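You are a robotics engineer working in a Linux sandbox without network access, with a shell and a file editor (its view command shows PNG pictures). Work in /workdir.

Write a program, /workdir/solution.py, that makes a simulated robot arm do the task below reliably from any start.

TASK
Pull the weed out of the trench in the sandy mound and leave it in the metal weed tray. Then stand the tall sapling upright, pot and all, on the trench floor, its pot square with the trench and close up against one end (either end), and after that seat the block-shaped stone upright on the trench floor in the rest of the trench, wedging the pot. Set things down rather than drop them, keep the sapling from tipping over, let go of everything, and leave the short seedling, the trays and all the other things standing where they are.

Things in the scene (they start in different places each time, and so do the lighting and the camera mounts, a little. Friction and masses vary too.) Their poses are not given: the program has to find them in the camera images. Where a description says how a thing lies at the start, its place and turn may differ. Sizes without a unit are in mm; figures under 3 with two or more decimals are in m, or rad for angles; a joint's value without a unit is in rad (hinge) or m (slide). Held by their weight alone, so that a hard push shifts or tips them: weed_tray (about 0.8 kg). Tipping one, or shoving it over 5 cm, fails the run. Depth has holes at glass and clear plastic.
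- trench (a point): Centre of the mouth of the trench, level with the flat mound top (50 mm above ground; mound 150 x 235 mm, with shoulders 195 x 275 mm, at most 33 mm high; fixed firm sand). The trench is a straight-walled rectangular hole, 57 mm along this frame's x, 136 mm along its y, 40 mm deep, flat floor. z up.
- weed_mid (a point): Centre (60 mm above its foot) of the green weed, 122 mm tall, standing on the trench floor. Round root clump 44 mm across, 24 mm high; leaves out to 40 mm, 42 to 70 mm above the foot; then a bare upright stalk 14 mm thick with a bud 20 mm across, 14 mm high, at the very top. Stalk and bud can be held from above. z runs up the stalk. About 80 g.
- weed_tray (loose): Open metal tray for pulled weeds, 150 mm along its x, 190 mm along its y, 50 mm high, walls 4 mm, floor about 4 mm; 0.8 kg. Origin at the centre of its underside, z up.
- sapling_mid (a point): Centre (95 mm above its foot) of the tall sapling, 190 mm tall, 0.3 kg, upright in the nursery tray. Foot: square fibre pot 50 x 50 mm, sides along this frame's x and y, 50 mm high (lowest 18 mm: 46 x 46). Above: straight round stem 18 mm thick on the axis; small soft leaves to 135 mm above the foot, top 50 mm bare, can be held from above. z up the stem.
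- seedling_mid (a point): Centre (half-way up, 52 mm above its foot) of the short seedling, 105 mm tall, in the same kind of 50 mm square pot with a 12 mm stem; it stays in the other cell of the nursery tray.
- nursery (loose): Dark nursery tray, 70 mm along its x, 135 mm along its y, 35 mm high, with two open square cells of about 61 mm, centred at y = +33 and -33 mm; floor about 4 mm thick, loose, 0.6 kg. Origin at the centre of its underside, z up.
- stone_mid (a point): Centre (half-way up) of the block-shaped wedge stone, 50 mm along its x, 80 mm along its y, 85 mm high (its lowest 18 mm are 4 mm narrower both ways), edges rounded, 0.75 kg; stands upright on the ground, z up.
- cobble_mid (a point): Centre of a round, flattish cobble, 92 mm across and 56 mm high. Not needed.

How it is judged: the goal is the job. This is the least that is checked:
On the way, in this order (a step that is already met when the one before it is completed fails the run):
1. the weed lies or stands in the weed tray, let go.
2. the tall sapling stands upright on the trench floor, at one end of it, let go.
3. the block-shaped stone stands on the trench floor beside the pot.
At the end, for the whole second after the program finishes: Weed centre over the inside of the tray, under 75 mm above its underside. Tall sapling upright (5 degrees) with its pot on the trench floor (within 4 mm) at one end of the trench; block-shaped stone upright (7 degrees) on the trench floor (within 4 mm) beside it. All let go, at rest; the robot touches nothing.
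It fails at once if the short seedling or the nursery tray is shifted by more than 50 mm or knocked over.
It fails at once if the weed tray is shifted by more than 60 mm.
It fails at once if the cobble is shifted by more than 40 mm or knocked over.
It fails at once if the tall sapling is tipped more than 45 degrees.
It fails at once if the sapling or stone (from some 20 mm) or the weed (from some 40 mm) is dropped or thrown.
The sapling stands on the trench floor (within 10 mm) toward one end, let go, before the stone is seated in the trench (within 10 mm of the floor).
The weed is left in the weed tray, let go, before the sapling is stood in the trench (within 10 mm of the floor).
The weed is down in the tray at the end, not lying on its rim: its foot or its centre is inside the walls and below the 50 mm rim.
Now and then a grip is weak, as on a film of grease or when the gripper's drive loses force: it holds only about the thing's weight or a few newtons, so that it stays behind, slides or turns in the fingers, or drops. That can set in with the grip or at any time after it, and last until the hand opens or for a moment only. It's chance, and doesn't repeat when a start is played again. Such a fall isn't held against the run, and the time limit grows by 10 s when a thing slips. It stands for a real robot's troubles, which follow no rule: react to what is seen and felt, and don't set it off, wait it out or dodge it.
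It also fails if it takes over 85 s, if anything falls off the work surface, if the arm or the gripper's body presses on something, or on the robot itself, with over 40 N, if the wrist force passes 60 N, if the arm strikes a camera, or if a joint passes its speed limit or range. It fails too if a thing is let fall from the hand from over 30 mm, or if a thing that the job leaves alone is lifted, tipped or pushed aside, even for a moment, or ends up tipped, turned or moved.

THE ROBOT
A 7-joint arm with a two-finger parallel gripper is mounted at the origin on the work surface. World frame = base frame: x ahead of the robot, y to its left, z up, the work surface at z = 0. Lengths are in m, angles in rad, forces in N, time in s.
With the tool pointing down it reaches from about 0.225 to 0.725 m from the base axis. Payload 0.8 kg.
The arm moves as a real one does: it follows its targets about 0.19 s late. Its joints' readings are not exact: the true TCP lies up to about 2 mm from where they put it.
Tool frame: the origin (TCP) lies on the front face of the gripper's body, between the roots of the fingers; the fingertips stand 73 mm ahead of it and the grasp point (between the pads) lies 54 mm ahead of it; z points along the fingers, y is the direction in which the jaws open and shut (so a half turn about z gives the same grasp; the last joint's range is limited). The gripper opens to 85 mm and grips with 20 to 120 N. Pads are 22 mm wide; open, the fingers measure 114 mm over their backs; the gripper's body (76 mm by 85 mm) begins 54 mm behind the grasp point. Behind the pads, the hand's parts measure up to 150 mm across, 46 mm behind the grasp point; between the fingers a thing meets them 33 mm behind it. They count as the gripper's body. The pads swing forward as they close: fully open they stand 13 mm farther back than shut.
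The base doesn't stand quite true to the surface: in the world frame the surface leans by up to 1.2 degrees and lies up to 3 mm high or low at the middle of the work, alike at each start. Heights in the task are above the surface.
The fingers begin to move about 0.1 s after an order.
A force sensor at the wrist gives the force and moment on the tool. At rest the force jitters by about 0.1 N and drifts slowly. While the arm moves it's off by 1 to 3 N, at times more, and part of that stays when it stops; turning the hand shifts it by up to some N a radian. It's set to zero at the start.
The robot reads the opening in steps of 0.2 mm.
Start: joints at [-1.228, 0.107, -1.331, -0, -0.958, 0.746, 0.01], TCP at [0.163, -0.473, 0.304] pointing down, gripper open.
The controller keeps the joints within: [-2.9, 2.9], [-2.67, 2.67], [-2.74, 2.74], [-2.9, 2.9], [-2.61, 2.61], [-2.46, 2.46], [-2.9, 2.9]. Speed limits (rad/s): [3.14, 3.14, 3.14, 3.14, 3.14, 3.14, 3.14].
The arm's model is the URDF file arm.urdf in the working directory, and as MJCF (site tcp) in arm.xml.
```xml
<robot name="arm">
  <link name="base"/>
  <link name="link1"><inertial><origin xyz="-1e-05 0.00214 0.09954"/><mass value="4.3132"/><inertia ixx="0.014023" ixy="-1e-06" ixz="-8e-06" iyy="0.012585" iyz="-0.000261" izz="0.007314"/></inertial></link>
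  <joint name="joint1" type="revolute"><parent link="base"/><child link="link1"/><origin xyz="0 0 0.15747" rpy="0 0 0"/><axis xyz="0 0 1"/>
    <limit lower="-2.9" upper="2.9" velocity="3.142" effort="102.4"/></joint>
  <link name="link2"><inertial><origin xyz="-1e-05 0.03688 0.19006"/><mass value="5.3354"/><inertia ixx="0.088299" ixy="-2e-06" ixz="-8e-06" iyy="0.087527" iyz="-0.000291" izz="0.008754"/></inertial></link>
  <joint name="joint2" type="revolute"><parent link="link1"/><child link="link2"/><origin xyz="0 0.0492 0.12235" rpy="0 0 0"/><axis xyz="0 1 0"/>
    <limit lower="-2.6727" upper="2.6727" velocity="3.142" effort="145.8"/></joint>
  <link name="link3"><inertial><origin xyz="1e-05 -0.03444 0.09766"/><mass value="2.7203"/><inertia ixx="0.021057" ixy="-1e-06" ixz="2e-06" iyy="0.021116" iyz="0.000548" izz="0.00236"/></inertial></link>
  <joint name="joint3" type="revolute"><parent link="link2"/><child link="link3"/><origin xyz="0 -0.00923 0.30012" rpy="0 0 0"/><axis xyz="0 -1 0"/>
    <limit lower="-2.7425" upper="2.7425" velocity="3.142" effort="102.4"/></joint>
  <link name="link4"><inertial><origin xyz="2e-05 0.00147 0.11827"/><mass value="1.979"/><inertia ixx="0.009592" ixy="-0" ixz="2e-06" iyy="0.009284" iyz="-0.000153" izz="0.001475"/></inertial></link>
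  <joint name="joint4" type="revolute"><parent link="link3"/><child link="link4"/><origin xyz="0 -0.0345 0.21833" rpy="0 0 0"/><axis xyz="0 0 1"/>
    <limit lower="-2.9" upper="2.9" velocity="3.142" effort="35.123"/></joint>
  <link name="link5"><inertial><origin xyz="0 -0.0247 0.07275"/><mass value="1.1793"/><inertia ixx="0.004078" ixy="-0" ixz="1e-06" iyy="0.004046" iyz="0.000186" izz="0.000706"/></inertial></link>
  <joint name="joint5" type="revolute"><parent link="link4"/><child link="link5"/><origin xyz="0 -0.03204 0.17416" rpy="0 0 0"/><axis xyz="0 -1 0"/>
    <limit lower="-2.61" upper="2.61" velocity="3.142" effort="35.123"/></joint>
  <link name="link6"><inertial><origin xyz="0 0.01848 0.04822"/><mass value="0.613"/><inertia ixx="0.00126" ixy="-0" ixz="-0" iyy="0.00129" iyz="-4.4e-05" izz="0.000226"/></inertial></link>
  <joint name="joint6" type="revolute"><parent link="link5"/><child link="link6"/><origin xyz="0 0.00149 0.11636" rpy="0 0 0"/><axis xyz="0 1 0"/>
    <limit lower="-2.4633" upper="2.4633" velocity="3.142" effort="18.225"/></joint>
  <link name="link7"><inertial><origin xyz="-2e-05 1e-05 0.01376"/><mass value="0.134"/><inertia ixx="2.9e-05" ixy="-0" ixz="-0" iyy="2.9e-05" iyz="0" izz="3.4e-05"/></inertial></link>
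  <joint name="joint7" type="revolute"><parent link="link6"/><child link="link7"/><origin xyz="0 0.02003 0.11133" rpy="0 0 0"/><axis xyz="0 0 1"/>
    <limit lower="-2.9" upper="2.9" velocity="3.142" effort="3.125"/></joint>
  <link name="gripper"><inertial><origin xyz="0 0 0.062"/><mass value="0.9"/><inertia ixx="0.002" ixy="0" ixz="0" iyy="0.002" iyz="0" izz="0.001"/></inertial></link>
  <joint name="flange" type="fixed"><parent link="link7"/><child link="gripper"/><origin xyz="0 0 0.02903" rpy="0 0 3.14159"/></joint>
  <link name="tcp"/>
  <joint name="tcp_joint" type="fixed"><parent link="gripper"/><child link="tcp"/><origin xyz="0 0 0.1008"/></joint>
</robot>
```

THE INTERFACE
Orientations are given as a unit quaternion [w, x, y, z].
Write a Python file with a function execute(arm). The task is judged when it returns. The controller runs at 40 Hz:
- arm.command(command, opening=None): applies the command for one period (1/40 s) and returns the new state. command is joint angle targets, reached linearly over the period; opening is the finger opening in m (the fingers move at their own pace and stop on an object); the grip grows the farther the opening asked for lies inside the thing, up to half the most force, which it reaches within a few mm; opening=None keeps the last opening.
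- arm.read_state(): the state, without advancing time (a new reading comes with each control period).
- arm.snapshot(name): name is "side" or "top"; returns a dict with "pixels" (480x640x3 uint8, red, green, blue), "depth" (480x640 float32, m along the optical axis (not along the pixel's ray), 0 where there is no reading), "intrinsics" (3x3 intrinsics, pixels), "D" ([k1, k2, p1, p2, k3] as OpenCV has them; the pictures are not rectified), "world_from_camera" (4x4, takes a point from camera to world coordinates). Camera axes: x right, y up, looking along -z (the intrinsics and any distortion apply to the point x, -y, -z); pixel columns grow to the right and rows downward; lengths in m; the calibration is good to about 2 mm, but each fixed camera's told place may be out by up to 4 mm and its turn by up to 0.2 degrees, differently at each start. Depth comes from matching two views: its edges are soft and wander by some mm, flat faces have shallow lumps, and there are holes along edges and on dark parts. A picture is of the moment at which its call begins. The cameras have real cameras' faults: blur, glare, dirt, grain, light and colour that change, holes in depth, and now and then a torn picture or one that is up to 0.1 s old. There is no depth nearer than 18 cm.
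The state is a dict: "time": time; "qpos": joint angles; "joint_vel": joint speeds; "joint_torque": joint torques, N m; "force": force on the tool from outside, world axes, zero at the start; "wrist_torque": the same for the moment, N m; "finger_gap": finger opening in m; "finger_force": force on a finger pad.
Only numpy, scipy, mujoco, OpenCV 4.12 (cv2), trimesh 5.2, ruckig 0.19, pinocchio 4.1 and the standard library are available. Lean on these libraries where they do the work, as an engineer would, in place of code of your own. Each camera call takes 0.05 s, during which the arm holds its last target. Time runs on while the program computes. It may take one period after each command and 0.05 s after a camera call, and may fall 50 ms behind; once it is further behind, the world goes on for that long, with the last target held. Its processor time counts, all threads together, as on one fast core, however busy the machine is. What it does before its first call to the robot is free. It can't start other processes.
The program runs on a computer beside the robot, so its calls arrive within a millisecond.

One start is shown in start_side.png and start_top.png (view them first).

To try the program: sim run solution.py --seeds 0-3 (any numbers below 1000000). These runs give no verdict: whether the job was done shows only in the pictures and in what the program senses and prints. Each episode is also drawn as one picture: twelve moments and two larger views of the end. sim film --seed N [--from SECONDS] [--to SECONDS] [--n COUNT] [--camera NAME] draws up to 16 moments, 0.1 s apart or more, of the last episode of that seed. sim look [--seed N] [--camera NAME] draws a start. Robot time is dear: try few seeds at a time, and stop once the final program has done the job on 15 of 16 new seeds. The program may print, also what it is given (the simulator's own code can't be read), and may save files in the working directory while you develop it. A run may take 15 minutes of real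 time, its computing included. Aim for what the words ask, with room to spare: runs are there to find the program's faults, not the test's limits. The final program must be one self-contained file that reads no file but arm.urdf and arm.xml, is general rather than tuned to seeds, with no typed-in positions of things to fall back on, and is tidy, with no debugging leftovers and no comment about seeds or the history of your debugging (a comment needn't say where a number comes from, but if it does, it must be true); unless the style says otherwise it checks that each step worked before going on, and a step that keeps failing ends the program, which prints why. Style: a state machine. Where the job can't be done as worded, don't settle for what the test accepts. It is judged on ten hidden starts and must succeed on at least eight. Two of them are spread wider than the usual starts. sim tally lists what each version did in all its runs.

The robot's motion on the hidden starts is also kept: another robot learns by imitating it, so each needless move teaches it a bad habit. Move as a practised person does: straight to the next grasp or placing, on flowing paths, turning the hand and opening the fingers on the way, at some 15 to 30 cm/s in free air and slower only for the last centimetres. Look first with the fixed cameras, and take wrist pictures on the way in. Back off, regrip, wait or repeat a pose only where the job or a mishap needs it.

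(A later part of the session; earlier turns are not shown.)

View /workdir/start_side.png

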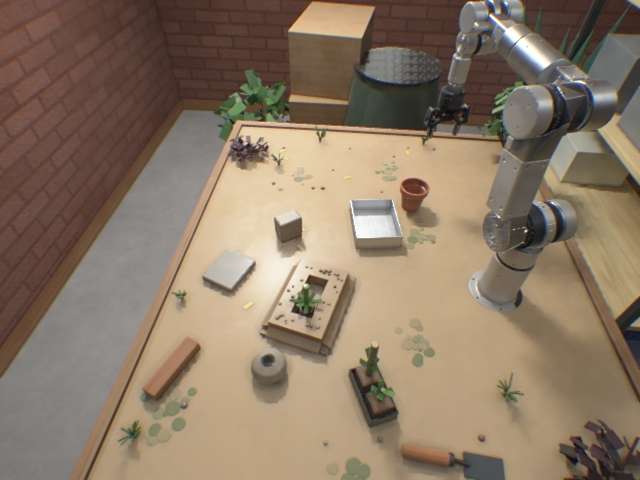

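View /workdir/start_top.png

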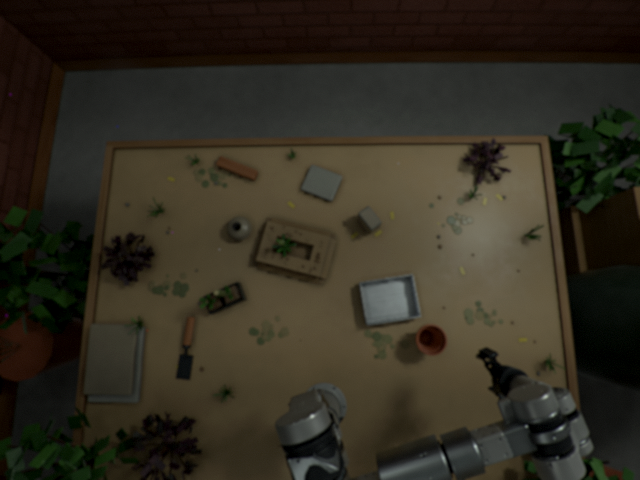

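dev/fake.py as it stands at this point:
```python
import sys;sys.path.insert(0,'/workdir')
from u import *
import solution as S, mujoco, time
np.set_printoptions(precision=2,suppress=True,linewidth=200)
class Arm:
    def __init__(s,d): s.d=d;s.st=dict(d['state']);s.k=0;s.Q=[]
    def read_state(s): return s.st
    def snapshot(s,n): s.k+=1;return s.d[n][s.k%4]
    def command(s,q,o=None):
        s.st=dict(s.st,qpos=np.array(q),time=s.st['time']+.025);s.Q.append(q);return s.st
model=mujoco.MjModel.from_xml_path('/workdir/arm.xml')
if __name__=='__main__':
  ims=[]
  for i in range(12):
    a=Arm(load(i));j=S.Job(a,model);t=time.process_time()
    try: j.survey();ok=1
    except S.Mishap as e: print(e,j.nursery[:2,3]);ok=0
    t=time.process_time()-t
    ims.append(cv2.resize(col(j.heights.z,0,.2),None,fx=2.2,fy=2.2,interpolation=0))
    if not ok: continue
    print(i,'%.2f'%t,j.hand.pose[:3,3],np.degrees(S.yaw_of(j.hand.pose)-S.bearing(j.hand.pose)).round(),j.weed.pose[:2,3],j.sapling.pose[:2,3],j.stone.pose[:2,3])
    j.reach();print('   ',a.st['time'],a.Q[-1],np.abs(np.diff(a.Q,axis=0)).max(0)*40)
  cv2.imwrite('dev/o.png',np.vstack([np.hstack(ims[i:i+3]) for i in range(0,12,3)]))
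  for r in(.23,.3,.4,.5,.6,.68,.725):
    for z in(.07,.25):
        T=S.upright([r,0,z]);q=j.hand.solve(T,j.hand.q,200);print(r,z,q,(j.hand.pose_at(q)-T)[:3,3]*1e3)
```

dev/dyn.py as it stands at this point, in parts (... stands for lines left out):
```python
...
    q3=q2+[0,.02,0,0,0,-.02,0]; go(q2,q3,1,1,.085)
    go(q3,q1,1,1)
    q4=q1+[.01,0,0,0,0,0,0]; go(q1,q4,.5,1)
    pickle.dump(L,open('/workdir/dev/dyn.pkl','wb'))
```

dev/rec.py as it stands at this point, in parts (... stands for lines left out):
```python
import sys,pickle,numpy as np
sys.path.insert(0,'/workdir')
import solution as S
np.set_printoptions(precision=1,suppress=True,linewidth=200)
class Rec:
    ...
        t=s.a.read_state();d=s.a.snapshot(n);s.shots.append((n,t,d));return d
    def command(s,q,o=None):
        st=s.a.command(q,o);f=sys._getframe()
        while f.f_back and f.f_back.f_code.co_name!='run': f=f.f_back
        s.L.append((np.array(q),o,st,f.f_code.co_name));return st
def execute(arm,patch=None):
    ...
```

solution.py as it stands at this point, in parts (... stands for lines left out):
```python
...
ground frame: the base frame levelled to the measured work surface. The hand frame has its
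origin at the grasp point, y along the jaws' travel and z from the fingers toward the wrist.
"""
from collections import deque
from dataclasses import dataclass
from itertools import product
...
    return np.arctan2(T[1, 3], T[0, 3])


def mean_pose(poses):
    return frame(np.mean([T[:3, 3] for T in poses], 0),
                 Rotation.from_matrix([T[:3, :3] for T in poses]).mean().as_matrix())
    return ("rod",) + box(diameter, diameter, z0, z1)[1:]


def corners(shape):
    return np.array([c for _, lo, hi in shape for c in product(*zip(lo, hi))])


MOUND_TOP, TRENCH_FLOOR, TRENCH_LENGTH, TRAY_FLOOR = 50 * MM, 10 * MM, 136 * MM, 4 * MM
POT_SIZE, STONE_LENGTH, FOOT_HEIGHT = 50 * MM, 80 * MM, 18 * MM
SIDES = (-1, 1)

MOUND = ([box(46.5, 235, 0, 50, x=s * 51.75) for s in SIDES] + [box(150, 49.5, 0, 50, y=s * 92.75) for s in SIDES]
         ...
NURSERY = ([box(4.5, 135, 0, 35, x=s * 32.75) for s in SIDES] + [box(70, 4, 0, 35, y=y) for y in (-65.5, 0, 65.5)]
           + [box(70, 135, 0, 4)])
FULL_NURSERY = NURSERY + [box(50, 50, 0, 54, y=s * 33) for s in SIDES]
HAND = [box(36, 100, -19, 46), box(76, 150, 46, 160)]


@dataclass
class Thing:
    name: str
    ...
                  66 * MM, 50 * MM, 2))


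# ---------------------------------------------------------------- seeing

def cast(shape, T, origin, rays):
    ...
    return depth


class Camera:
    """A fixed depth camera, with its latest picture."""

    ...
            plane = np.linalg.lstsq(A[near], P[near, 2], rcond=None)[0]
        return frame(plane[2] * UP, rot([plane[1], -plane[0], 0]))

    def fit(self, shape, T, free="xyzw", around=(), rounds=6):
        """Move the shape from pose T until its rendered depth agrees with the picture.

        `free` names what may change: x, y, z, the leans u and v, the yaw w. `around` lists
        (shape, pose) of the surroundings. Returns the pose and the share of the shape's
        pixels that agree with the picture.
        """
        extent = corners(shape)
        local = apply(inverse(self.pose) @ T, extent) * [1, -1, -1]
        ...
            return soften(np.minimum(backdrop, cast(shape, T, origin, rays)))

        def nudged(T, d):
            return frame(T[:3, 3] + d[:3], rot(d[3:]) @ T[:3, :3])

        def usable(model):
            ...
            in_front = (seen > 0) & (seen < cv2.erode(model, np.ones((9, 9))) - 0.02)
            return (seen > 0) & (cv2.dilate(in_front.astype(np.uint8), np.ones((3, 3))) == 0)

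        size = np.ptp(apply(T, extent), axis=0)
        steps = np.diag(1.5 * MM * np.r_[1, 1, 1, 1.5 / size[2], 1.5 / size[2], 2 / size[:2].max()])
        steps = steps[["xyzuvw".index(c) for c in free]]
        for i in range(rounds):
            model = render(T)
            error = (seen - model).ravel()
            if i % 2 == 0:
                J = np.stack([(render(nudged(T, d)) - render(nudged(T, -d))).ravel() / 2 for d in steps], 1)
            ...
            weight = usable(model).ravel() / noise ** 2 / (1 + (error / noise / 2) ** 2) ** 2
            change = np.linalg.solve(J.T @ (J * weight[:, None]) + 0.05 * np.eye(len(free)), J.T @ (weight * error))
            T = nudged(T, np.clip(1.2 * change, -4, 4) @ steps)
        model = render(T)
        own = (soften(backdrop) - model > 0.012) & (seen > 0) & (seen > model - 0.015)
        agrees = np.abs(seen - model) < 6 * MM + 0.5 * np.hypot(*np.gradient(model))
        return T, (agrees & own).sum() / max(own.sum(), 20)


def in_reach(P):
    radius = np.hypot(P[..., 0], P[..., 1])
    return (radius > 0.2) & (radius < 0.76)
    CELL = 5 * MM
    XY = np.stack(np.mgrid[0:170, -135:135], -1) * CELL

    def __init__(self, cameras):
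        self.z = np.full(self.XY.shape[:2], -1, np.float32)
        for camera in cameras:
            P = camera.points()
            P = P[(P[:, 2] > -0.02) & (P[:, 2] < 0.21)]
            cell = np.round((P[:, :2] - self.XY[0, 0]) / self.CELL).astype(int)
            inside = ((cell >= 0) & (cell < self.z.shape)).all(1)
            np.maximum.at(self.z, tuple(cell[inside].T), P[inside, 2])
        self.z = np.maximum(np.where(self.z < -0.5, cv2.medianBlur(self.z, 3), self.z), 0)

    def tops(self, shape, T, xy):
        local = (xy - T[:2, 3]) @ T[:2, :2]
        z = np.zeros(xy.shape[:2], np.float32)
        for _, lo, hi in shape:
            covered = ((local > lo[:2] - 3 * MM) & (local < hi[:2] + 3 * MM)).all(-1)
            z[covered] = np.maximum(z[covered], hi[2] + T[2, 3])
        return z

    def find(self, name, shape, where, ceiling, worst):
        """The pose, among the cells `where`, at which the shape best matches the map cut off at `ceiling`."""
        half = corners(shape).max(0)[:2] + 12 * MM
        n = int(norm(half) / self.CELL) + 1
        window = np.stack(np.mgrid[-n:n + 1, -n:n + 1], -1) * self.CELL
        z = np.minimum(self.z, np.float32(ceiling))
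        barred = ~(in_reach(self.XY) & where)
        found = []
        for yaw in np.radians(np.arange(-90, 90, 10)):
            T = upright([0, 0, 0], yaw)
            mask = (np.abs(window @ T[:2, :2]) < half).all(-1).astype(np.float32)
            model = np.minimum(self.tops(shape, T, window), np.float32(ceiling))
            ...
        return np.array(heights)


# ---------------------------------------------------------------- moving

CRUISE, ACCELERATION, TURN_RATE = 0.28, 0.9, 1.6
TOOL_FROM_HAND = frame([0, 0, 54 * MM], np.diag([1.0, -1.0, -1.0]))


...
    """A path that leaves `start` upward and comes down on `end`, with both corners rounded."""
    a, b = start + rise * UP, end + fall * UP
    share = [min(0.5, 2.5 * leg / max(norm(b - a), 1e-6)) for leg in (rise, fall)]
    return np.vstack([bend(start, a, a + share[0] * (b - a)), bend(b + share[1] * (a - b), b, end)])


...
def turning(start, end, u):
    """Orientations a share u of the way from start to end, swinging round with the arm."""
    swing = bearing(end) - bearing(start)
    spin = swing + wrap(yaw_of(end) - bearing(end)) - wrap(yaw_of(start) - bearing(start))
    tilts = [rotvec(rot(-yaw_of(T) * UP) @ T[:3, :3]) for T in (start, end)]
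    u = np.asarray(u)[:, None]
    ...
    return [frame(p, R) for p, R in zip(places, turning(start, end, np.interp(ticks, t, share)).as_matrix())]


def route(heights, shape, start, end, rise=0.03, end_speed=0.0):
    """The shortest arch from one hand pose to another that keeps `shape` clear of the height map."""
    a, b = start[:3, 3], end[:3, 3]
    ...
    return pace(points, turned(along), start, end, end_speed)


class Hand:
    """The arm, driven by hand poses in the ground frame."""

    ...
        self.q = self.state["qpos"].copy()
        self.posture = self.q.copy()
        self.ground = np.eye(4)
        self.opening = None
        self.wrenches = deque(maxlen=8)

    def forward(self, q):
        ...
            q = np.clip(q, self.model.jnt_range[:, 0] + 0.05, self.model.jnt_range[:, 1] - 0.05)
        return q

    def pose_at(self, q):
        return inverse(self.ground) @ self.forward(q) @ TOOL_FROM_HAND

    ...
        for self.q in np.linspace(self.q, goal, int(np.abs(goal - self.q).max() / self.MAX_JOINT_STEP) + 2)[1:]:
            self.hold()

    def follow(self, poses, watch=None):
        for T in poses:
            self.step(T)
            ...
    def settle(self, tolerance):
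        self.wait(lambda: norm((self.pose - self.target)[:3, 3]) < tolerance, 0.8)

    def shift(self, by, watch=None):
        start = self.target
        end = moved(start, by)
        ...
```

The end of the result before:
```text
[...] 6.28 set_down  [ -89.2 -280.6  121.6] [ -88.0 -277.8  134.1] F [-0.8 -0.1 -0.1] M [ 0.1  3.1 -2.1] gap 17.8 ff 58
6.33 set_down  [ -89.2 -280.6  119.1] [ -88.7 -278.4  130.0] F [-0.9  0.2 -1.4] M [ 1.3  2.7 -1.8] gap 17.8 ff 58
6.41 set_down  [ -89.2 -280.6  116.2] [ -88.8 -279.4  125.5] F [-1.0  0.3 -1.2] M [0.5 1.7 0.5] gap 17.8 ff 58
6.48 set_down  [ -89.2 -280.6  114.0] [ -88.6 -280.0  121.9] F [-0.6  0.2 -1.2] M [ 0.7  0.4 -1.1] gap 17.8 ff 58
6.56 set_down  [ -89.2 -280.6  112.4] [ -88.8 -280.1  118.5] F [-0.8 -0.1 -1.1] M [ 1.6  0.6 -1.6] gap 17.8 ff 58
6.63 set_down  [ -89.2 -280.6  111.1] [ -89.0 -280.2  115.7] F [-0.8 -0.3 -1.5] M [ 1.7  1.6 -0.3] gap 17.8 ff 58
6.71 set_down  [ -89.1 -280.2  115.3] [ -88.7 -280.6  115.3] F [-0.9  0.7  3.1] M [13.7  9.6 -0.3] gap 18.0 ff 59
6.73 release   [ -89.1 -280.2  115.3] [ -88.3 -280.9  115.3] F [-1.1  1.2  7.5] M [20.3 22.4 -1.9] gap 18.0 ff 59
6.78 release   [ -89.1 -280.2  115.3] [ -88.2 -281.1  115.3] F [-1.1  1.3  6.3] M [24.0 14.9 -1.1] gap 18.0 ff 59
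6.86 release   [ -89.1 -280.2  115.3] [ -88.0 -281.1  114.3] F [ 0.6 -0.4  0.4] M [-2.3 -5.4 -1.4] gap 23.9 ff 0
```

```bash
cd /workdir; cp solution.py dev/v1.py; python - <<'E'
s=open('solution.py').read()

# ---- things
a=s.index("@dataclass");b=s.index("# ---------------------------------------------------------------- seeing")
s=s[:a]+'''@dataclass(eq=False)
class Thing:
    name: str
    shape: list
    grip_height: float      # of the grasp point above the foot
    grip_width: float
    symmetry: int           # how many turns about its z serve alike
    pose: np.ndarray = None

    @property
    def height(self):
        return corners(self.shape)[:, 2].max()


WEED = [rod(44, 0, 24), rod(14, 24, 108), rod(20, 108, 122)]
SAPLING = [box(46, 46, 0, 18), box(50, 50, 18, 50), rod(18, 50, 190)]
STONE = [box(46, 76, 0, 18), box(50, 73, 18, 81), box(43, 80, 18, 81), box(43, 73, 18, 84.5)]


'''+s[b:]
s=s.replace('''POT_SIZE, STONE_LENGTH, FOOT_HEIGHT = 50 * MM, 80 * MM, 18 * MM
''','''POT_SIZE, STONE_LENGTH = 50 * MM, 80 * MM
STEP_IN = 21 * MM       # with its foot lower than this above the trench floor, a thing's full width is in the trench
''')
s=s.replace('''def corners(shape):
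    return np.array([c for _, lo, hi in shape for c in product(*zip(lo, hi))])
''','''def corners(shape):
    """Eight corners for each part of the shape."""
    return np.array([c for _, lo, hi in shape for c in product(*zip(lo, hi))])
''')
s=s.replace('''HAND = [box(36, 100, -19, 46), box(76, 150, 46, 160)]
''','''HAND = corners([box(36, 100, -19, 46), box(76, 150, 46, 100), box(100, 100, 100, 300)])
''')
s=s.replace('''def wrap(''','''def unit(v):
    return v / (norm(v) + 1e-12)


def wrap(''')
s=s.replace('''def mean_pose(''','''def wrist_angle(T):
    return wrap(yaw_of(T) - bearing(T))


def mean_pose(''')
s=s.replace("swing + wrap(yaw_of(end) - bearing(end)) - wrap(yaw_of(start) - bearing(start))","swing + wrist_angle(end) - wrist_angle(start)")

# ---- fit
s=s.replace('''class Camera:''','''Fit = namedtuple("Fit", "pose agreement gain")


class Camera:''').replace("from collections import deque","from collections import deque, namedtuple")
s=s.replace('''    def fit(self, shape, T, free="xyzw", around=(), rounds=6):''','''    def fit(self, shape, T, free, around=(), rounds=6, axes=np.eye(3)):''')
s=s.replace('''        `free` names what may change: x, y, z, the leans u and v, the yaw w. `around` lists
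        (shape, pose) of the surroundings. Returns the pose and the share of the shape's
        pixels that agree with the picture.
''','''        `free` names what may change: the shifts x, y, z, and the turns u, v, w about the columns
        of `axes`. `around` lists (shape, pose) of the surroundings. With the pose come the share
        of the shape's pixels that agree with the picture, and how many pixels it helps explain.
''')
s=s.replace('''            return frame(T[:3, 3] + d[:3], rot(d[3:]) @ T[:3, :3])''','''            middle, R = apply(T, extent.mean(0)), rot(axes @ d[3:])
            return frame(middle + d[:3] + R @ (T[:3, 3] - middle), R @ T[:3, :3])''')
s=s.replace('''        size = np.ptp(apply(T, extent), axis=0)
        steps = np.diag(1.5 * MM * np.r_[1, 1, 1, 1.5 / size[2], 1.5 / size[2], 2 / size[:2].max()])
''','''        size = np.ptp(apply(T, extent) @ axes, axis=0)
        steps = np.diag(1.5 * MM * np.r_[1, 1, 1, 2 / np.maximum(np.roll(size, 1), np.roll(size, 2))])
''')
a=s.index("        model = render(T)\n        own");b=s.index("def in_reach")
s=s[:a]+'''        model, bare = render(T), soften(backdrop)
        own = (bare - model > 0.012) & (seen > 0) & (seen > model - 0.015)
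        agrees = np.abs(seen - model) < 6 * MM + 0.5 * np.hypot(*np.gradient(model))
        gain = (np.minimum(np.abs(seen - bare), 0.012) - np.minimum(np.abs(seen - model), 0.012)) / 0.012
        return Fit(T, (agrees & own).sum() / max(own.sum(), 40), gain[seen > 0].sum())


'''+s[b:]

# ---- height map
a=s.index("    def __init__(self, cameras):");b=s.index("    def tops(")
s=s[:a]+'''    def __init__(self, cameras):
        self.z = np.full(self.XY.shape[:2], -1, np.float32)
        P, cells = self.gather(cameras)
        np.maximum.at(self.z, cells, P[:, 2])
        self.z = np.maximum(np.where(self.z < -0.5, cv2.medianBlur(self.z, 3), self.z), 0)

    def gather(self, cameras):
        """The points seen over the map, below the raised hand, and the cells they are in."""
        P = np.vstack([camera.points() for camera in cameras])
        cells = np.round((P[:, :2] - self.XY[0, 0]) / self.CELL).astype(int)
        keep = ((cells >= 0) & (cells < self.z.shape)).all(1) & (P[:, 2] > -0.02) & (P[:, 2] < 0.21)
        return P[keep], tuple(cells[keep].T)

    def newcomer(self, cameras):
        """The points of the biggest thing that is in the pictures but not on the map."""
        P, cells = self.gather(cameras)
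        new = P[:, 2] > cv2.dilate(self.z, np.ones((3, 3)))[cells] + 8 * MM
        mask = np.zeros(self.z.shape, np.uint8)
        mask[cells[0][new], cells[1][new]] = 1
        labels = cv2.connectedComponents(cv2.dilate(mask, np.ones((3, 3))))[1][cells]
        new &= norm(P[:, :2], axis=1) > 0.15
        return P[new & (labels == np.bincount(labels[new], minlength=1).argmax())]

'''+s[b:]
a=s.index("    def tops(");b=s.index("    def find(")
s=s[:a]+'''    def tops(self, shape, T, xy):
        """The heights of the shape at pose T over the places xy."""
        z = np.zeros(xy.shape[:2], np.float32)
        for lo, hi, heading in self.footprints(corners(shape), T[:3, :3], 3 * MM):
            local = (xy - T[:2, 3]) @ heading
            covered = ((local > lo[:2]) & (local < hi[:2])).all(-1)
            z[covered] = np.maximum(z[covered], hi[2] + T[2, 3])
        return z

    @staticmethod
    def footprints(points, R, margin):
        """Level boxes round the parts of a turned shape: their lowest and highest corners, and their heading."""
        heading = rot(yaw_of(R) * UP)
        grow = np.array([margin, margin, 0])
        return [(part.min(0) - grow, part.max(0) + grow, heading[:2, :2])
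                for part in points.reshape(-1, 8, 3) @ R.T @ heading]

'''+s[b:]
a=s.index("    def cut(");b=s.index("# ---------------------------------------------------------------- moving")
s=s[:a]+'''    def cut(self, T, radius):
        self.z[self.near(T, radius)] = 0

    def clear_heights(self, points, places, turns):
        """How high the origin of a shape (its corners) must be to touch nothing at each place, turned as given."""
        lo, hi = places.min(0) - 0.35, places.max(0) + 0.35
        cells = (self.z > 12 * MM) & ((self.XY > lo) & (self.XY < hi)).all(-1)
        xy, z = self.XY[cells], self.z[cells]
        heights = []
        for place, R in zip(places, turns):
            boxes = self.footprints(points, R, 12 * MM)
            x, y = ((xy - place) @ boxes[0][2]).T
            heights.append(max(z[(x > a[0]) & (x < b[0]) & (y > a[1]) & (y < b[1])].max(initial=0) - a[2]
                               for a, b, _ in boxes))
        return np.array(heights)


def resting_guesses(thing, P):
    """Rough poses for a fallen thing whose visible points are P."""
    top = np.percentile(P[:, 2], 98)
    middle = P.mean(0)
    directions = np.linalg.svd(P - middle, full_matrices=False)[2]
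    if thing.name == "stone":
        face = P[P[:, 2] > np.median(P[:, 2])]
        normal = np.linalg.svd(face - face.mean(0), full_matrices=False)[2][2]
        for up, yaw, (tumble, depth) in product((UP, normal * np.sign(normal[2])), np.radians([0, 45, 90, 135]),
                                                [([0, 0, 0], 42), ([np.pi / 2, 0, 0], 40), ([0, np.pi / 2, 0], 25)]):
            R = rot(np.cross(UP, up)) @ rot(yaw * UP) @ rot(tumble)
            yield frame(face.mean(0) - depth * MM * up - R[:, 2] * thing.height / 2, R)
        return
    tip = np.median(P[P[:, 2] > top - 0.03], axis=0)
    for yaw in np.radians([0, 30, 60]):
        yield upright([*tip[:2], max(top - thing.height, 0)], yaw)
    for axis in (directions[0], -directions[0], unit(tip - middle)):
        lo, hi = np.percentile((P - middle) @ axis, [1, 99])
        across = unit(np.cross(UP, axis))
        R = np.column_stack([np.cross(across, axis), across, axis])
        for foot in (lo, hi - thing.height):
            yield frame(middle + foot * axis - 0.012 * UP, R)


'''+s[b:]

# ---- route
a=s.index("def route(");b=s.index("class Hand:")
s=s[:a]+'''def route(heights, outline, start, end, margin=0.012, lift=0.0, rise=0.03, end_speed=0.0):
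    """The shortest arch between two hand poses that keeps the outline `margin` above the height map.

    It goes straight up by `lift` first, bends away over at least `rise`, and bows round the robot's base.
    """
    a, b = start[:3, 3], end[:3, 3]
    span = norm((b - a)[:2])
    u = np.linspace(0, 1, 25)
    line = a[:2] + u[:, None] * (b - a)[:2]
    radii = norm(line, axis=1)
    bulge = unit(line[radii.argmin()]) * max(0, min(0.3, radii[0], radii[-1]) - radii.min())

    def bow(u):
        return (4 * u * (1 - u))[:, None] * bulge

    def turned(u):
        return smoothstep(u / 0.9)

    clear = margin + heights.clear_heights(outline, line + bow(u), turning(start, end, turned(u)).as_matrix())
    free_a, free_b = np.r_[a[:2], max(a[2] + lift, clear[0])], np.r_[b[:2], max(b[2], clear[-1])]
    if span < 0.03:
        free_a[2] = free_b[2] = max(clear.max(), free_a[2], free_b[2])
        points = np.vstack([a, arch(free_a, free_b, 0.008, 0.008), b])
        along = np.r_[0, np.linspace(0, 1, len(points) - 2), 1]
    else:
        legs = np.array([0, 0.015, 0.03, 0.05, 0.075, 0.1, 0.14, 0.2])
        for up, down in sorted(product(rise + legs, 0.03 + legs), key=lambda p: sum(p) + 0.1 * abs(p[0] - p[1])):
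            points = np.vstack([a, arch(free_a, free_b, up, down), b])
            along = norm(points[:, :2] - a[:2], axis=1) / span
            if (np.interp(u, along, points[:, 2]) >= clear - 2 * MM)[1:-1].all():
                break
    points[:, :2] += bow(along)
    return pace(points, turned(along), start, end, end_speed)


'''+s[b:]
s=s.replace('''    return np.vstack([bend(start, a, a + share[0] * (b - a)), bend(b + share[1] * (a - b), b, end)])''','''    level = np.linspace(a + share[0] * (b - a), b + share[1] * (a - b), 32)
    return np.vstack([bend(start, a, level[0]), level, bend(level[-1], b, end)])''')
s=s.replace('''    def pose_at(self, q):''','''    def can_reach(self, T):
        q = self.posture.copy()
        q[[0, 6]] = bearing(T), -wrist_angle(T)
        q = self.solve(T, q, 60)
        return norm(self.pose_at(q) - T) < 2 * MM and (np.abs(q[1:]) < [1.5, 2.4, 1.8, 2.0, 2.0, 2.7]).all()

    def pose_at(self, q):''')
a=s.index("    def follow(");b=s.index("    def wait(")
s=s[:a]+'''    def follow(self, poses):
        for T in poses:
            self.step(T)

    def halt(self):
        """Give up the lead that the target has on the arm."""
        self.q = self.state["qpos"].copy()
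        self.hold()

'''+s[b:]
a=s.index("    def shift(")
s=s[:a]+'''    def shift(self, by):
        start = self.target
        end = moved(start, by)
        self.follow(pace(np.array([start[:3, 3], end[:3, 3]]), [0, 1], start, end))


# ---------------------------------------------------------------- the job

class Job:
    """The state machine: each state is a method that returns the name of the next.

    survey, then for each thing: reach, close, carry, line_up (over the trench), set_down, release;
    then inspect. After a mishap: let_go, glance and, if the thing has moved, search.
    """

    MAX_REPEATS = 4
    HOVER = 16 * MM         # of a carried thing's foot above the mound, where it is lined up
    JAW_ROOM = 30 * MM      # how much wider than a thing the fingers open
    PRESS = 2.5             # N, toward the sapling's end of the trench
    TOUCH = 4.5             # N, upward, that tells a thing has come down on something

    def __init__(self, arm, model):
        self.arm = arm
        self.hand = Hand(arm, model)
        self.weed = Thing("weed", WEED, 106 * MM, 20 * MM, 8)
        self.sapling = Thing("sapling", SAPLING, 165 * MM, 18 * MM, 4)
        self.stone = Thing("stone", STONE, 66 * MM, 50 * MM, 2)
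        self.things = [self.weed, self.sapling, self.stone]
        self.thing = self.weed      # the one being worked on
        self.width = None           # of that thing between the jaws
        self.grip = None            # its pose in the hand frame
        self.place = None           # the pose it is being carried to
        self.righting = False       # whether that is only to stand it up again after a fall
        self.sag = 0.0              # how much lower than `grip` it may hang after a slip
        self.dodge = np.zeros(3)    # shift away from an edge on which it has caught

    def run(self):
        state, mishaps = "survey", Counter()
        while state != "done":
            try:
                state = getattr(self, state)()
            except Mishap as mishap:
                mishaps[state, self.thing] += 1
                print(f"{self.hand.state['time']:.1f} s, {state}: {mishap}")
                if mishap.resume is None or mishaps[state, self.thing] > self.MAX_REPEATS:
                    print(f"Giving up: {mishap}")
                    return
                state = mishap.resume
        print(f"Job done in {self.hand.state['time']:.1f} s")

    # ---- what is where

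    def survey(self):
        self.side, self.top = self.cameras = [Camera(self.arm, name) for name in ("side", "top")]
        self.hand.ground = mean_pose([c.ground for c in self.cameras])

        # Shift the two cameras so that they agree on where the mound is.
        rough = HeightMap(self.cameras).find("mound", MOUND, True, 0.06, 0.4)
        mounds = [c.fit(MOUND, rough, "xyzw").pose for c in self.cameras]
        self.mound = mean_pose(mounds)
        self.mound[2, 3] = 0
        for camera, T in zip(self.cameras, mounds):
            camera.pose = moved(camera.pose, (self.mound - T)[:3, 3])
        self.heights = heights = HeightMap(self.cameras)

        weed = upright([*heights.stem("weed", heights.near(self.mound, 0.07), 0.1), TRENCH_FLOOR])
        self.weed.pose = self.measure("weed", WEED, weed, "xy", [(MOUND, self.mound)])
        elsewhere = ~heights.near(self.mound, 0.12)
        stem = upright([*heights.stem("sapling", elsewhere, 0.15), TRAY_FLOOR])
        nursery = heights.find("nursery", FULL_NURSERY, heights.near(stem, 0.05), 0.06, 0.5)
        self.nursery = self.measure("nursery", FULL_NURSERY, nursery, "xyw")
        self.sapling.pose = self.measure("sapling", SAPLING, frame(stem[:3, 3], self.nursery[:3, :3]), "xy",
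                                         [(NURSERY, self.nursery)])
        elsewhere &= ~heights.near(self.nursery, 0.06)
        self.tray = self.measure("weed tray", TRAY, heights.find("weed tray", TRAY, elsewhere, 0.05, 0.8), "xyw")
        self.stone.pose = self.measure("stone", STONE, heights.find("stone", STONE, elsewhere, 0.12, 0.4), "xyw")

        # The map keeps what stays; the three things are drawn in for each move, wherever they then are.
        for thing, radius in zip(self.things, (0.055, 0.04, 0.06)):
            heights.cut(thing.pose, radius)
        for fixture in self.fixtures():
            heights.add(*fixture)

        # The sapling goes to the end farther from the stone, out of the stone's way.
        self.to_end = self.mound[:3, 1] * np.sign(self.mound[:3, 1] @ (self.mound - self.stone.pose)[:3, 3])
        return "reach"

    def measure(self, name, shape, T, free, around=()):
        """The mean of the poses found by the cameras that see the shape well."""
        fits = [c.fit(shape, T, free, around) for c in self.cameras]
        best = max(f.agreement for f in fits)
        if best < 0.5:
            raise Mishap(f"the {name} does not look as it should", "survey")
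        return mean_pose([f.pose for f in fits if f.agreement > best - 0.25])

    def fixtures(self):
        return [(MOUND, self.mound), (TRAY, self.tray), (NURSERY, self.nursery)]

    def around(self, thing):
        return self.fixtures() + [(t.shape, t.pose) for t in self.things if t is not thing]

    def obstacles(self, without=None):
        heights = copy(self.heights)
        for thing in self.things:
            if thing is not without:
                heights.add(thing.shape, thing.pose)
        return heights

    def goal(self, thing):
        """Where the thing is to be lowered; pot and stone go in with room on all sides, and slide from there."""
        if thing is self.weed:
            return moved(self.tray, TRAY_FLOOR * UP)
        along = (TRENCH_LENGTH - POT_SIZE) / 2 - 3.5 * MM if thing is self.sapling else -POT_SIZE / 2
        return moved(self.mound, along * self.to_end + TRENCH_FLOOR * UP)

    def in_place(self, thing):
        if thing is self.weed:
            foot, middle = apply(inverse(self.tray) @ thing.pose, np.outer([0.012, 0.06], UP))
            return (np.abs(middle) < [0.068, 0.088, 0.073]).all() and (np.abs(foot) < [0.071, 0.091, 0.045]).all()
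        off = (thing.pose - self.goal(thing))[:3, 3]
        along = off @ self.to_end
        at_end = 1 * MM < along < 10 * MM if thing is self.sapling else abs(along) < 12 * MM
        return at_end and norm(off - along * self.to_end) < 7 * MM and lean_of(thing.pose) < np.radians(5)

    # ---- choosing a grasp

    def plan_standing(self):
        """From above, with the grasp and the place that ask for the least turning of the wrist."""
        thing = self.thing
        turns = [upright([0, 0, 0], 2 * np.pi * k / thing.symmetry) for k in range(thing.symmetry)]
        hold = upright(thing.grip_height * UP, np.pi / 2)

        def effort(option):
            angles = np.array([wrist_angle(T @ hold) for T in option])
            turning_needed = np.abs(np.diff(angles, prepend=wrist_angle(self.hand.target))).sum()
            return turning_needed + 0.2 * np.abs(angles).sum() + 9 * (np.abs(angles).max() > 2.6)

        here, there = min(((thing.pose @ a, self.goal(thing) @ b) for a, b in product(turns, turns)), key=effort)
        return here @ hold, there, thing.grip_width

    def plan_fallen(self):
        """Across the thing's axis. The weed is then laid in the tray; the others are first stood up on the ground."""
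        thing, heights = self.thing, self.obstacles(self.thing)
        T, width = thing.pose, thing.grip_width
        jaws = unit(np.cross(UP, T[:3, 2]))
        if thing is self.stone:
            level = np.abs(T[2, :2]).argmin()
            jaws, width = T[:3, level] * np.sign(T[:3, level] @ jaws), (width, STONE_LENGTH)[level]
        lean = lean_of(T)
        tilts = {self.weed: [0], self.sapling: [0.3, 0], self.stone: [0.8, 0.55, 0.3]}[thing]
        for tilt, flip in product([lean] * int(lean < 0.45) + [min(lean, t) for t in tilts], SIDES):
            back = rot((tilt - lean) * jaws) @ T[:3, 2]
            point = apply(T, thing.grip_height * UP)
            point += back * max(0, ((apply(T, corners(thing.shape[-2:])) - point) @ back).max() - 26 * MM)
            point += back * max(0, 21 * MM - point[2]) / back[2]
            grasp = frame(point, np.column_stack([np.cross(flip * jaws, back), flip * jaws, back]))
            blocked = heights.clear_heights(HAND[8:], point[None, :2], [grasp[:3, :3]])[0] > point[2]
            if abs(wrist_angle(grasp)) < 2.0 and not blocked and self.hand.can_reach(grasp):
                for place in self.lying_places(grasp) if thing is self.weed else self.standing_places(grasp, heights):
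                    if self.hand.can_reach(place @ inverse(T) @ grasp):
                        return grasp, place, width
        raise Mishap(f"the {thing.name} has fallen where the hand cannot take it")

    def lying_places(self, grasp):
        """Poses for the weed as it leans now, along the middle of the tray."""
        T = self.weed.pose
        middle = self.goal(self.weed)[:3, 3]
        turn = wrap(yaw_of(self.tray) + np.pi / 2 - yaw_of(grasp), np.pi)
        for angle in (turn, turn - np.copysign(np.pi, turn)):
            R = rot(angle * UP) @ T[:3, :3]
            lowest = (corners(WEED) @ R[2]).min()
            yield frame(middle - R[:, 2] * [1, 1, 0] * self.weed.height / 2 - lowest * UP, R)

    def standing_places(self, grasp, heights):
        """Upright poses on free ground, nearest first, with the tilted hand reaching in from the robot's side."""
        grip = inverse(grasp) @ self.thing.pose
        wrist_side = inverse(grip)[:3, 2]
        room = cv2.distanceTransform((cv2.medianBlur(heights.z, 3) < 0.012).astype(np.uint8), cv2.DIST_L2, 3)
        spots = heights.XY[::3, ::3][room[::3, ::3] * heights.CELL > 0.065]
        spots = spots[(np.abs(norm(spots, axis=1) - 0.55) < 0.15) & (np.abs(spots[:, 1]) < 0.5)]
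        for x, y in sorted(spots, key=lambda spot: norm(spot - self.thing.pose[:2, 3]))[:80]:
            place = upright([x, y, 0], np.arctan2(-y, -x) - np.arctan2(wrist_side[1], wrist_side[0]))
            hand = place @ inverse(grip)
            if heights.clear_heights(HAND, hand[None, :2, 3], [hand[:3, :3]])[0] < hand[2, 3] - 8 * MM:
                yield place

    # ---- picking, carrying and placing

    def reach(self):
        hand, thing = self.hand, self.thing
        standing = lean_of(thing.pose) < np.radians(12)
        self.righting = not standing and thing is not self.weed
        grasp, self.place, self.width = self.plan_standing() if standing else self.plan_fallen()
        hand.opening = min(max(self.width + self.JAW_ROOM, hand.opening), 0.085)
        for T in route(self.obstacles(), HAND, hand.target, grasp, rise=0.03 if hand.target[2, 3] < 0.22 else 0.0):
            hand.step(T)
            if norm(hand.wrench(2)[:3]) > 15:
                hand.halt()
                raise Mishap(f"the hand bumped into something on its way to the {thing.name}", "let_go")
        hand.settle(5 * MM)
        return "close"

    def close(self):
        hand, thing = self.hand, self.thing
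        hand.opening = 0.0
        hand.wait(lambda: hand.state["finger_force"] > 30 or hand.gap < 5 * MM, 1.0)
        if not self.holding() or hand.gap > self.width + 8 * MM:
            raise Mishap(f"the fingers closed to {hand.gap / MM:.0f} mm at the {thing.name}", "let_go")
        if hand.state["finger_force"] < 15:
            raise Mishap(f"the grip on the {thing.name} is too weak", "let_go")
        self.grip = inverse(hand.pose) @ thing.pose
        self.grip[1, 3] -= apply(self.grip, thing.grip_height * UP)[1]      # the jaws have centred it
        self.sag, self.dodge = 0.0, np.zeros(3)
        return "carry"

    def holding(self):
        return self.hand.gap > self.width - 10 * MM

    def check_held(self):
        if not self.holding():
            raise Mishap(f"the {self.thing.name} slipped out", "let_go")

    def carry(self):
        hand, thing = self.hand, self.thing
        into_trench = thing is not self.weed and not self.righting
        height = MOUND_TOP - TRENCH_FLOOR + self.HOVER if into_trench else 0.015
        end = moved(self.place @ inverse(self.grip), (height + self.sag) * UP)
        outline = np.vstack([HAND, apply(self.grip, corners(thing.shape))])
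        resting = norm((hand.pose @ self.grip - thing.pose)[:3, 3]) < 0.015
        path = route(self.obstacles(thing), outline, hand.target, end, self.HOVER + self.sag,
                     lift=0.025 if resting else 0.0, end_speed=0.0 if into_trench else 0.04)
        slack_since, raised = None, 0.0
        for i, T in enumerate(path):
            if slack_since is not None:
                raised = 0.02 * smoothstep((i - slack_since) * DT / 0.3)
            hand.step(moved(T, raised * UP))
            self.check_held()
            if slack_since is None and i > 6 and hand.state["finger_force"] < 25:
                print(f"{hand.state['time']:.1f} s, carry: the grip slackened; carrying the {thing.name} higher")
                slack_since = i
            force = hand.wrench(3)[:3]
            if i > 12 and (norm(force[:2]) > 10 or force[2] > 8):
                hand.halt()
                hand.shift(0.02 * UP + 0.005 * unit(force))
                self.sag += 0.02
                raise Mishap(f"the {thing.name} bumped into something", "carry")
        self.sag += raised
        return "line_up" if into_trench else "set_down"

    def line_up(self):
        """Measure the held thing against the trench in one camera, so that the camera's own error drops out."""
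        hand, thing = self.hand, self.thing
        hand.wait(lambda: hand.speed < 0.02, 0.6)
        before = hand.pose
        self.side.look(2)
        hand.hold()
        self.check_held()
        at = mean_pose([before, hand.pose])
        expected = at @ self.grip

        def fit(slide=0.0, swing=0.0):
            start = at @ frame(-slide * UP, rot([0, swing, 0])) @ self.grip
            return self.side.fit(thing.shape, start, "xyzv", self.around(thing), axes=at[:3, :3])

        seen = fit()
        if self.sag or seen.agreement < 0.85:
            seen = max((fit(*guess) for guess in product((0, 0.014, 0.028), (0, -0.15, 0.15, -0.35, 0.35))),
                       key=lambda f: f.gain)
        if seen.agreement < 0.6:
            raise Mishap(f"cannot make out the {thing.name} in the hand", "line_up")
        T = seen.pose
        swung = norm(rotvec(T[:3, :3] @ expected[:3, :3].T)) > np.radians(3.5 if thing is self.sapling else 5)
        if not swung:
            # A turn this small is the camera's noise: keep only where the thing's lower part is.
            T = frame(apply(T, 0.035 * UP) - 0.035 * expected[:3, 2], expected[:3, :3])
        #DBG print(thing.name, (T - expected)[:3, 3] / MM, "%.2f" % seen.agreement, np.degrees(rotvec(seen.pose[:3, :3] @ expected[:3, :3].T)))
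        self.grip, self.sag = inverse(at) @ T, 0.0
        if lean_of(T) > np.radians(3) or norm((T - self.place)[:2, 3]) > 0.015 or T[2, 3] < MOUND_TOP + 3 * MM:
            raise Mishap(f"the {thing.name} has moved in the fingers", "carry")
        return "set_down"

    def set_down(self):
        """Lower the thing until it is felt to stand; in the trench, first press it toward the sapling's end."""
        hand, thing = self.hand, self.thing
        into_trench = thing is not self.weed and not self.righting
        goal = moved(self.place @ inverse(self.grip), self.dodge)
        T, rest = hand.target, hand.wrench(6)
        speed, slide, snug = (0.0, 0.0, False) if into_trench else (0.04, 0.0, True)
        while True:
            force = (hand.wrench(2) - rest)[:3]
            above, ahead = (hand.pose - goal)[2, 3], (T - goal)[2, 3]
            if force[2] > self.TOUCH or above < -(0.01 if lean_of(self.place) < 0.1 else 0.02):
                break
            if into_trench and above < STEP_IN:
                press = -force @ self.to_end
                slide += DT * np.clip(0.008 * (self.PRESS - press), -0.015, 0.015)
                snug |= press > 0.6 * self.PRESS or slide > 0.011
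            limit = 0.018 + 4 * max(ahead - 2 * MM, 0) if snug else 5 * max(ahead - 3.5 * MM, 0)
            speed = min(speed + 0.2 * DT, limit, 0.05)
            off = (goal - T)[:3, 3] * [1, 1, 0] + min(slide, 0.011) * self.to_end
            if not snug and speed < 1 * MM and above > STEP_IN:
                break
            T = frame(T[:3, 3] + unit(off) * min(norm(off) / 2, 0.04 * DT) - speed * DT * UP, goal[:3, :3])
            hand.step(T)
            self.check_held()
        hand.halt()
        #DBG print(thing.name, "down %.1f slid %.1f" % (above / MM, (hand.pose - goal)[:3, 3] @ self.to_end / MM), force, hand.state["time"])
        if into_trench and above > 6 * MM:
            self.back_off(rest, above)
            raise Mishap(f"the {thing.name} came down {above / MM:.0f} mm above the trench floor", "line_up")
        thing.pose = hand.pose @ self.grip
        if force[2] <= self.TOUCH:
            raise Mishap(f"the {thing.name} was not felt to come down", "let_go")
        return "release"

    def back_off(self, rest, above):
        """Lift the thing off the edge it has caught on, and note from the moment which way that edge lies."""
        hand = self.hand
        hand.wait(lambda: False, 0.1)
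        wrench = hand.wrench(4) - rest
        force, moment = wrench[:3], wrench[3:]
        drop = SENSOR_HEIGHT + hand.pose[2, 3] - MOUND_TOP
        edge = np.array([-moment[1] - drop * force[0], moment[0] - drop * force[1], 0]) / max(force[2], 1)
        #DBG print("edge", self.mound[:3, :3].T @ edge / MM, force)
        if above > STEP_IN - 4 * MM and norm(edge) > 8 * MM:
            self.dodge -= 3 * MM * unit(edge)
        hand.shift((MOUND_TOP - TRENCH_FLOOR + self.HOVER - above) * UP)

    def release(self):
        if self.righting:
            return "let_go"
        self.open_fingers()
        return self.next_thing()

    def open_fingers(self):
        hand = self.hand
        hand.opening = min(self.width + self.JAW_ROOM, 0.085)
        if not hand.wait(lambda: hand.gap > min(self.width + 10 * MM, 0.083), 1.0):
            raise Mishap("the fingers do not open", "let_go")

    def next_thing(self):
        if self.thing is self.stone:
            return "inspect"
        self.thing = self.things[self.things.index(self.thing) + 1]
        return "reach"

    def rise_clear(self):
        """Lift the open hand until the fingertips are above the thing."""
        top = apply(self.thing.pose, corners(self.thing.shape))[:, 2].max()
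        rise = top + 0.045 - self.hand.target[2, 3]
        if rise > 2 * MM:
            self.hand.shift(rise * UP)
        self.hand.settle(4 * MM)

    def inspect(self):
        self.rise_clear()
        self.side.look(2)
        for thing in self.things:
            seen = self.side.fit(thing.shape, thing.pose, "xyz", self.around(thing))
            #DBG print(thing.name, (inverse(self.goal(thing)) @ seen.pose)[:3, 3] / MM, "%.2f" % seen.agreement)
            if thing is self.weed:
                there = (np.abs(apply(inverse(self.tray), self.side.points()) - 0.05 * UP) < [0.06, 0.08, 0.035]).all(1)
                #DBG print("in tray", there.sum())
                good = there.sum() > 25
            else:
                good = seen.agreement > 0.6 and norm((seen.pose - thing.pose)[:3, 3]) < 0.012
            if not good:
                raise Mishap(f"the {thing.name} is not seen where it was left",
                             "search" if thing is self.stone else None)
        return "done"

    # ---- after a mishap

    def let_go(self):
        self.open_fingers()
        self.rise_clear()
        return "glance"

    def glance(self):
        """See, without moving, whether the thing stands where it last stood."""
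        thing = self.thing
        self.side.look(3)
        seen = self.side.fit(thing.shape, thing.pose, "xyzuvw" if thing is self.sapling else "xyzuv", self.around(thing))
        #DBG print("glance", (seen.pose - thing.pose)[:3, 3] / MM, "%.2f %.0f" % seen[1:], np.degrees(rotvec(seen.pose[:3, :3] @ thing.pose[:3, :3].T)))
        turn = norm(rotvec(seen.pose[:3, :3] @ thing.pose[:3, :3].T))
        if self.righting or seen.agreement < 0.8 or norm((seen.pose - thing.pose)[:3, 3]) > 8 * MM or turn > 0.1:
            return "search"
        thing.pose = self.side.fit(thing.shape, thing.pose, "xy", self.around(thing)).pose
        return self.next_thing() if self.in_place(thing) else "reach"

    def search(self):
        """Swing the arm out of both cameras' view and find the thing, however it lies."""
        hand, thing = self.hand, self.thing
        way = max(bearing(hand.target) - 0.7, -1.25)
        aside = upright([0.4 * np.cos(way), 0.4 * np.sin(way), 0.27], way)
        hand.follow(route(self.obstacles(), HAND, hand.target, aside))
        hand.settle(0.01)
        for camera in self.cameras:
            camera.look(3)
        P = self.obstacles(thing).newcomer(self.cameras)
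        if len(P) < 40:
            raise Mishap(f"cannot find the {thing.name}", "search")
        around = self.around(thing)

        def refine(T, free="xyzuvw"):
            fits = [c.fit(thing.shape, T, free, around) for c in self.cameras]
            gain = sum(f.gain for f in fits)
            best = max(fits, key=lambda f: f.gain)
            agree = [f.pose for f in fits if f.gain > 0.25 * best.gain and f.agreement > best.agreement - 0.2]
            return Fit(mean_pose(agree or [best.pose]), best.agreement, gain)

        guesses = sorted((refine(T) for T in resting_guesses(thing, P)), key=lambda f: -f.gain)
        found = max((refine(refine(f.pose).pose) for f in guesses[:3]), key=lambda f: f.gain)
        if thing is self.stone and lean_of(found.pose) > 0.8:
            turned_over = found.pose @ frame(thing.height * UP, rot([np.pi, 0, 0]))
            found = max(found, refine(turned_over), key=lambda f: f.gain - 99 * (lean_of(f.pose) > 2.3))
        if lean_of(found.pose) < np.radians(5):
            found = refine(upright(found.pose[:3, 3], yaw_of(found.pose)), "xyzw")
        #DBG print("found", len(P), found.pose[:3, 3] / MM, "lean %.0f yaw %.0f" % (np.degrees(lean_of(found.pose)), np.degrees(yaw_of(found.pose))), "%.2f %.0f" % found[1:], hand.state["time"])
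        if found.agreement < 0.5:
            raise Mishap(f"cannot make out how the {thing.name} lies", "search")
        thing.pose = found.pose
        if not self.in_place(thing):
            return "reach"
        return "done" if thing is self.stone else self.next_thing()


def execute(arm):
    Job(arm, mujoco.MjModel.from_xml_path("arm.xml")).run()
'''
s=s.replace("from collections import deque, namedtuple\n","from collections import Counter, deque, namedtuple\nfrom copy import copy\n")
s=s.replace("TOOL_FROM_HAND =","SENSOR_HEIGHT = 0.155       # of the wrist's force sensor above the grasp point\nTOOL_FROM_HAND =")
s=s.replace("        self.opening = None\n","        self.opening = 0.085\n")
s=s.replace("hand.opening = min(max(self.width + self.JAW_ROOM, hand.opening), 0.085)","hand.opening = min(self.width + self.JAW_ROOM, 0.085)")
open('dev/src.py','w').write(s)
E
cat > dev/build.sh <<'E'
cd /workdir; grep -v '#DBG' dev/src.py > solution.py; sed 's/#DBG //' dev/src.py > dev/sdbg.py
E
sh dev/build.sh; sed -i "s#^import solution as S#sys.path.insert(0,'/workdir/dev')\nimport sdbg as S#" dev/rec.py
export OMP_NUM_THREADS=1 OPENBLAS_NUM_THREADS=1; python dev/fake.py | head -24
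cat > dev/inj.py <<'E'
import sys,json
sys.path.insert(0,'/workdir/dev')
import rec,numpy as np
S=rec.S
def make(plan):
    def patch(job):
        arm=job.arm;cmd=arm.command;todo=dict(plan);st={'n':0,'open':0}
        def command(q,o=None):
            f=sys._getframe()
            while f.f_back and f.f_back.f_code.co_name!='run': f=f.f_back
            if f.f_code.co_name=='carry' and job.thing.name in todo:
                l=f.f_locals
                if l.get('i',0)>=todo[job.thing.name]*len(l['path']): del todo[job.thing.name];st['open']=12;print('INJECT drop',job.hand.pose[:3,3]*1e3)
            if st['open']>0:
                st['open']-=1
                if st['open']>7: o=job.width+.008
            return cmd(q,o)
        arm.command=command
    return patch
E
sed -i "s/while f.f_back and f.f_back.f_code.co_name!='run'/while f.f_back and f.f_back.f_code.co_name!='run'/" dev/rec.py
sim run dev/rec.py --seeds 10-11
```

```text
0 0.80 [ 0.16 -0.47  0.24] 0.0 [ 0.55 -0.07] [0.46 0.32] [ 0.65 -0.3 ]
    2.874999999999994 [-0.11  0.36 -1.35 -0.   -0.81  0.63 -0.11] [0.63 0.5  0.41 0.01 0.22 0.31 0.43]
1 0.79 [ 0.16 -0.47  0.24] 0.0 [ 0.51 -0.11] [ 0.35 -0.36] [ 0.57 -0.28]
    2.6749999999999945 [-0.19  0.24 -1.49 -0.   -0.85  0.58 -0.19] [0.63 0.42 0.33 0.01 0.2  0.31 0.51]
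2 0.80 [ 0.16 -0.47  0.23] 0.0 [0.68 0.03] [0.39 0.28] [ 0.58 -0.23]
    3.4499999999999917 [ 0.05  0.75 -0.84 -0.   -0.66  0.89  0.05] [0.62 0.71 0.78 0.   0.37 0.42 0.31]
3 0.78 [ 0.16 -0.47  0.24] 0.0 [0.6  0.07] [ 0.43 -0.35] [ 0.61 -0.29]
    3.374999999999992 [ 0.12  0.52 -1.17  0.   -0.76  0.71  0.12] [0.66 0.61 0.59 0.   0.26 0.31 0.36]
4 0.80 [ 0.16 -0.47  0.23] 0.0 [ 0.58 -0.08] [0.55 0.23] [0.57 0.36]
    2.9249999999999936 [-0.12  0.46 -1.23 -0.01 -0.78  0.69 -0.12] [0.62 0.53 0.49 0.01 0.23 0.31 0.4 ]
5 0.80 [ 0.16 -0.47  0.24] 0.0 [ 0.54 -0.03] [ 0.35 -0.32] [ 0.62 -0.35]
    2.9999999999999933 [-0.05  0.32 -1.4  -0.   -0.83  0.61 -0.05] [0.65 0.49 0.37 0.01 0.22 0.31 0.43]
6 0.80 [ 0.16 -0.47  0.24] 0.0 [ 0.5  -0.05] [0.42 0.38] [ 0.64 -0.27]
    2.799999999999994 [-0.08  0.19 -1.54 -0.   -0.87  0.56 -0.08] [0.67 0.44 0.39 0.01 0.21 0.31 0.5 ]
7 0.86 [ 0.16 -0.47  0.24] 0.0 [0.56 0.12] [0.4  0.37] [ 0.58 -0.29]
    3.424999999999992 [ 0.22  0.42 -1.29  0.   -0.79  0.65  0.22] [0.7  0.6  0.55 0.01 0.25 0.31 0.38]
8 0.81 [ 0.16 -0.47  0.24] 0.0 [0.51 0.02] [0.39 0.33] [ 0.56 -0.3 ]
    3.0249999999999932 [ 0.05  0.22 -1.51 -0.   -0.86  0.57  0.05] [0.7  0.5  0.43 0.01 0.22 0.31 0.47]
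9 0.78 [ 0.16 -0.47  0.24] 0.0 [0.67 0.03] [ 0.49 -0.31] [ 0.64 -0.3 ]
    3.4499999999999917 [ 0.05  0.74 -0.88  0.   -0.67  0.87  0.05] [0.62 0.69 0.75 0.   0.35 0.39 0.31]
10 0.76 [ 0.16 -0.47  0.24] 0.0 [ 0.58 -0.01] [ 0.32 -0.35] [ 0.6  -0.32]
    3.124999999999993 [-0.01  0.44 -1.25 -0.   -0.79  0.67 -0.01] [0.64 0.55 0.49 0.01 0.24 0.31 0.39]
11 0.63 [ 0.16 -0.47  0.24] 0.0 [0.64 0.06] [0.4  0.19] [0.56 0.32]
    3.424999999999992 [ 0.11  0.62 -1.04  0.   -0.72  0.77  0.11] [0.65 0.64 0.66 0.   0.29 0.32 0.33]
seed 10: ran (28.8 s, 0.72 s of it while the program computed)
  peaks (forces smoothed over 0.04 s; joint_speed as a share of its limit): {'wrist_N': 10.07, 'joint_speed': 0.57}
  printed:
    weed down -1.4 slid 0.6 [-0.2 -0.6  5.9] 8.225
    sapling [-3.1  5.6  0.7] 0.96 [-0.4  0.1  0. ]
    sapling down 0.3 slid 5.4 [-2.7 -4.9  5.5] 18.575
    stone [-2.9  0.2  3.4] 0.97 [ 1.9 -0.4 -0. ]
    stone down 2.9 slid 3.7 [-1.9 -6.1  5.1] 26.325
    weed [-0.3  0.  -0.3] 0.80
    in tray 516
    sapling [1.  3.7 0.4] 0.99
    stone [0.6 4.8 2.4] 0.97
    Job done in 27.4 s
    log 4384
seed 11: ran (26.62 s, 0.74 s of it while the program computed)
  peaks (forces smoothed over 0.04 s; joint_speed as a share of its limit): {'wrist_N': 9.44, 'joint_speed': 0.46}
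  printed:
    weed down 5.0 slid 1.4 [ 0.6 -1.   7.2] 7.2167
    sapling [-2.4  4.6  0.1] 0.95 [-0.6  0.1  0. ]
    sapling down 0.1 slid 4.0 [-1.6 -5.5  5. ] 17.2167
    stone [-2.3 -0.2  0.1] 0.95 [-1.9  0.5 -0. ]
    stone down 2.5 slid 3.7 [-2.1 -6.1  4.6] 24.1167
    weed [1.  1.1 3.1] 0.78
    in tray 444
    sapling [0.1 2.8 2.5] 0.97
    stone [0.6 2.8 1.5] 0.98
    Job done in 25.2 s
    log 9704
seed 10 drawn, picture: /workdir/pics/film_25_10.png
seed 11 drawn, picture: /workdir/pics/film_25_11.png
2 run
```

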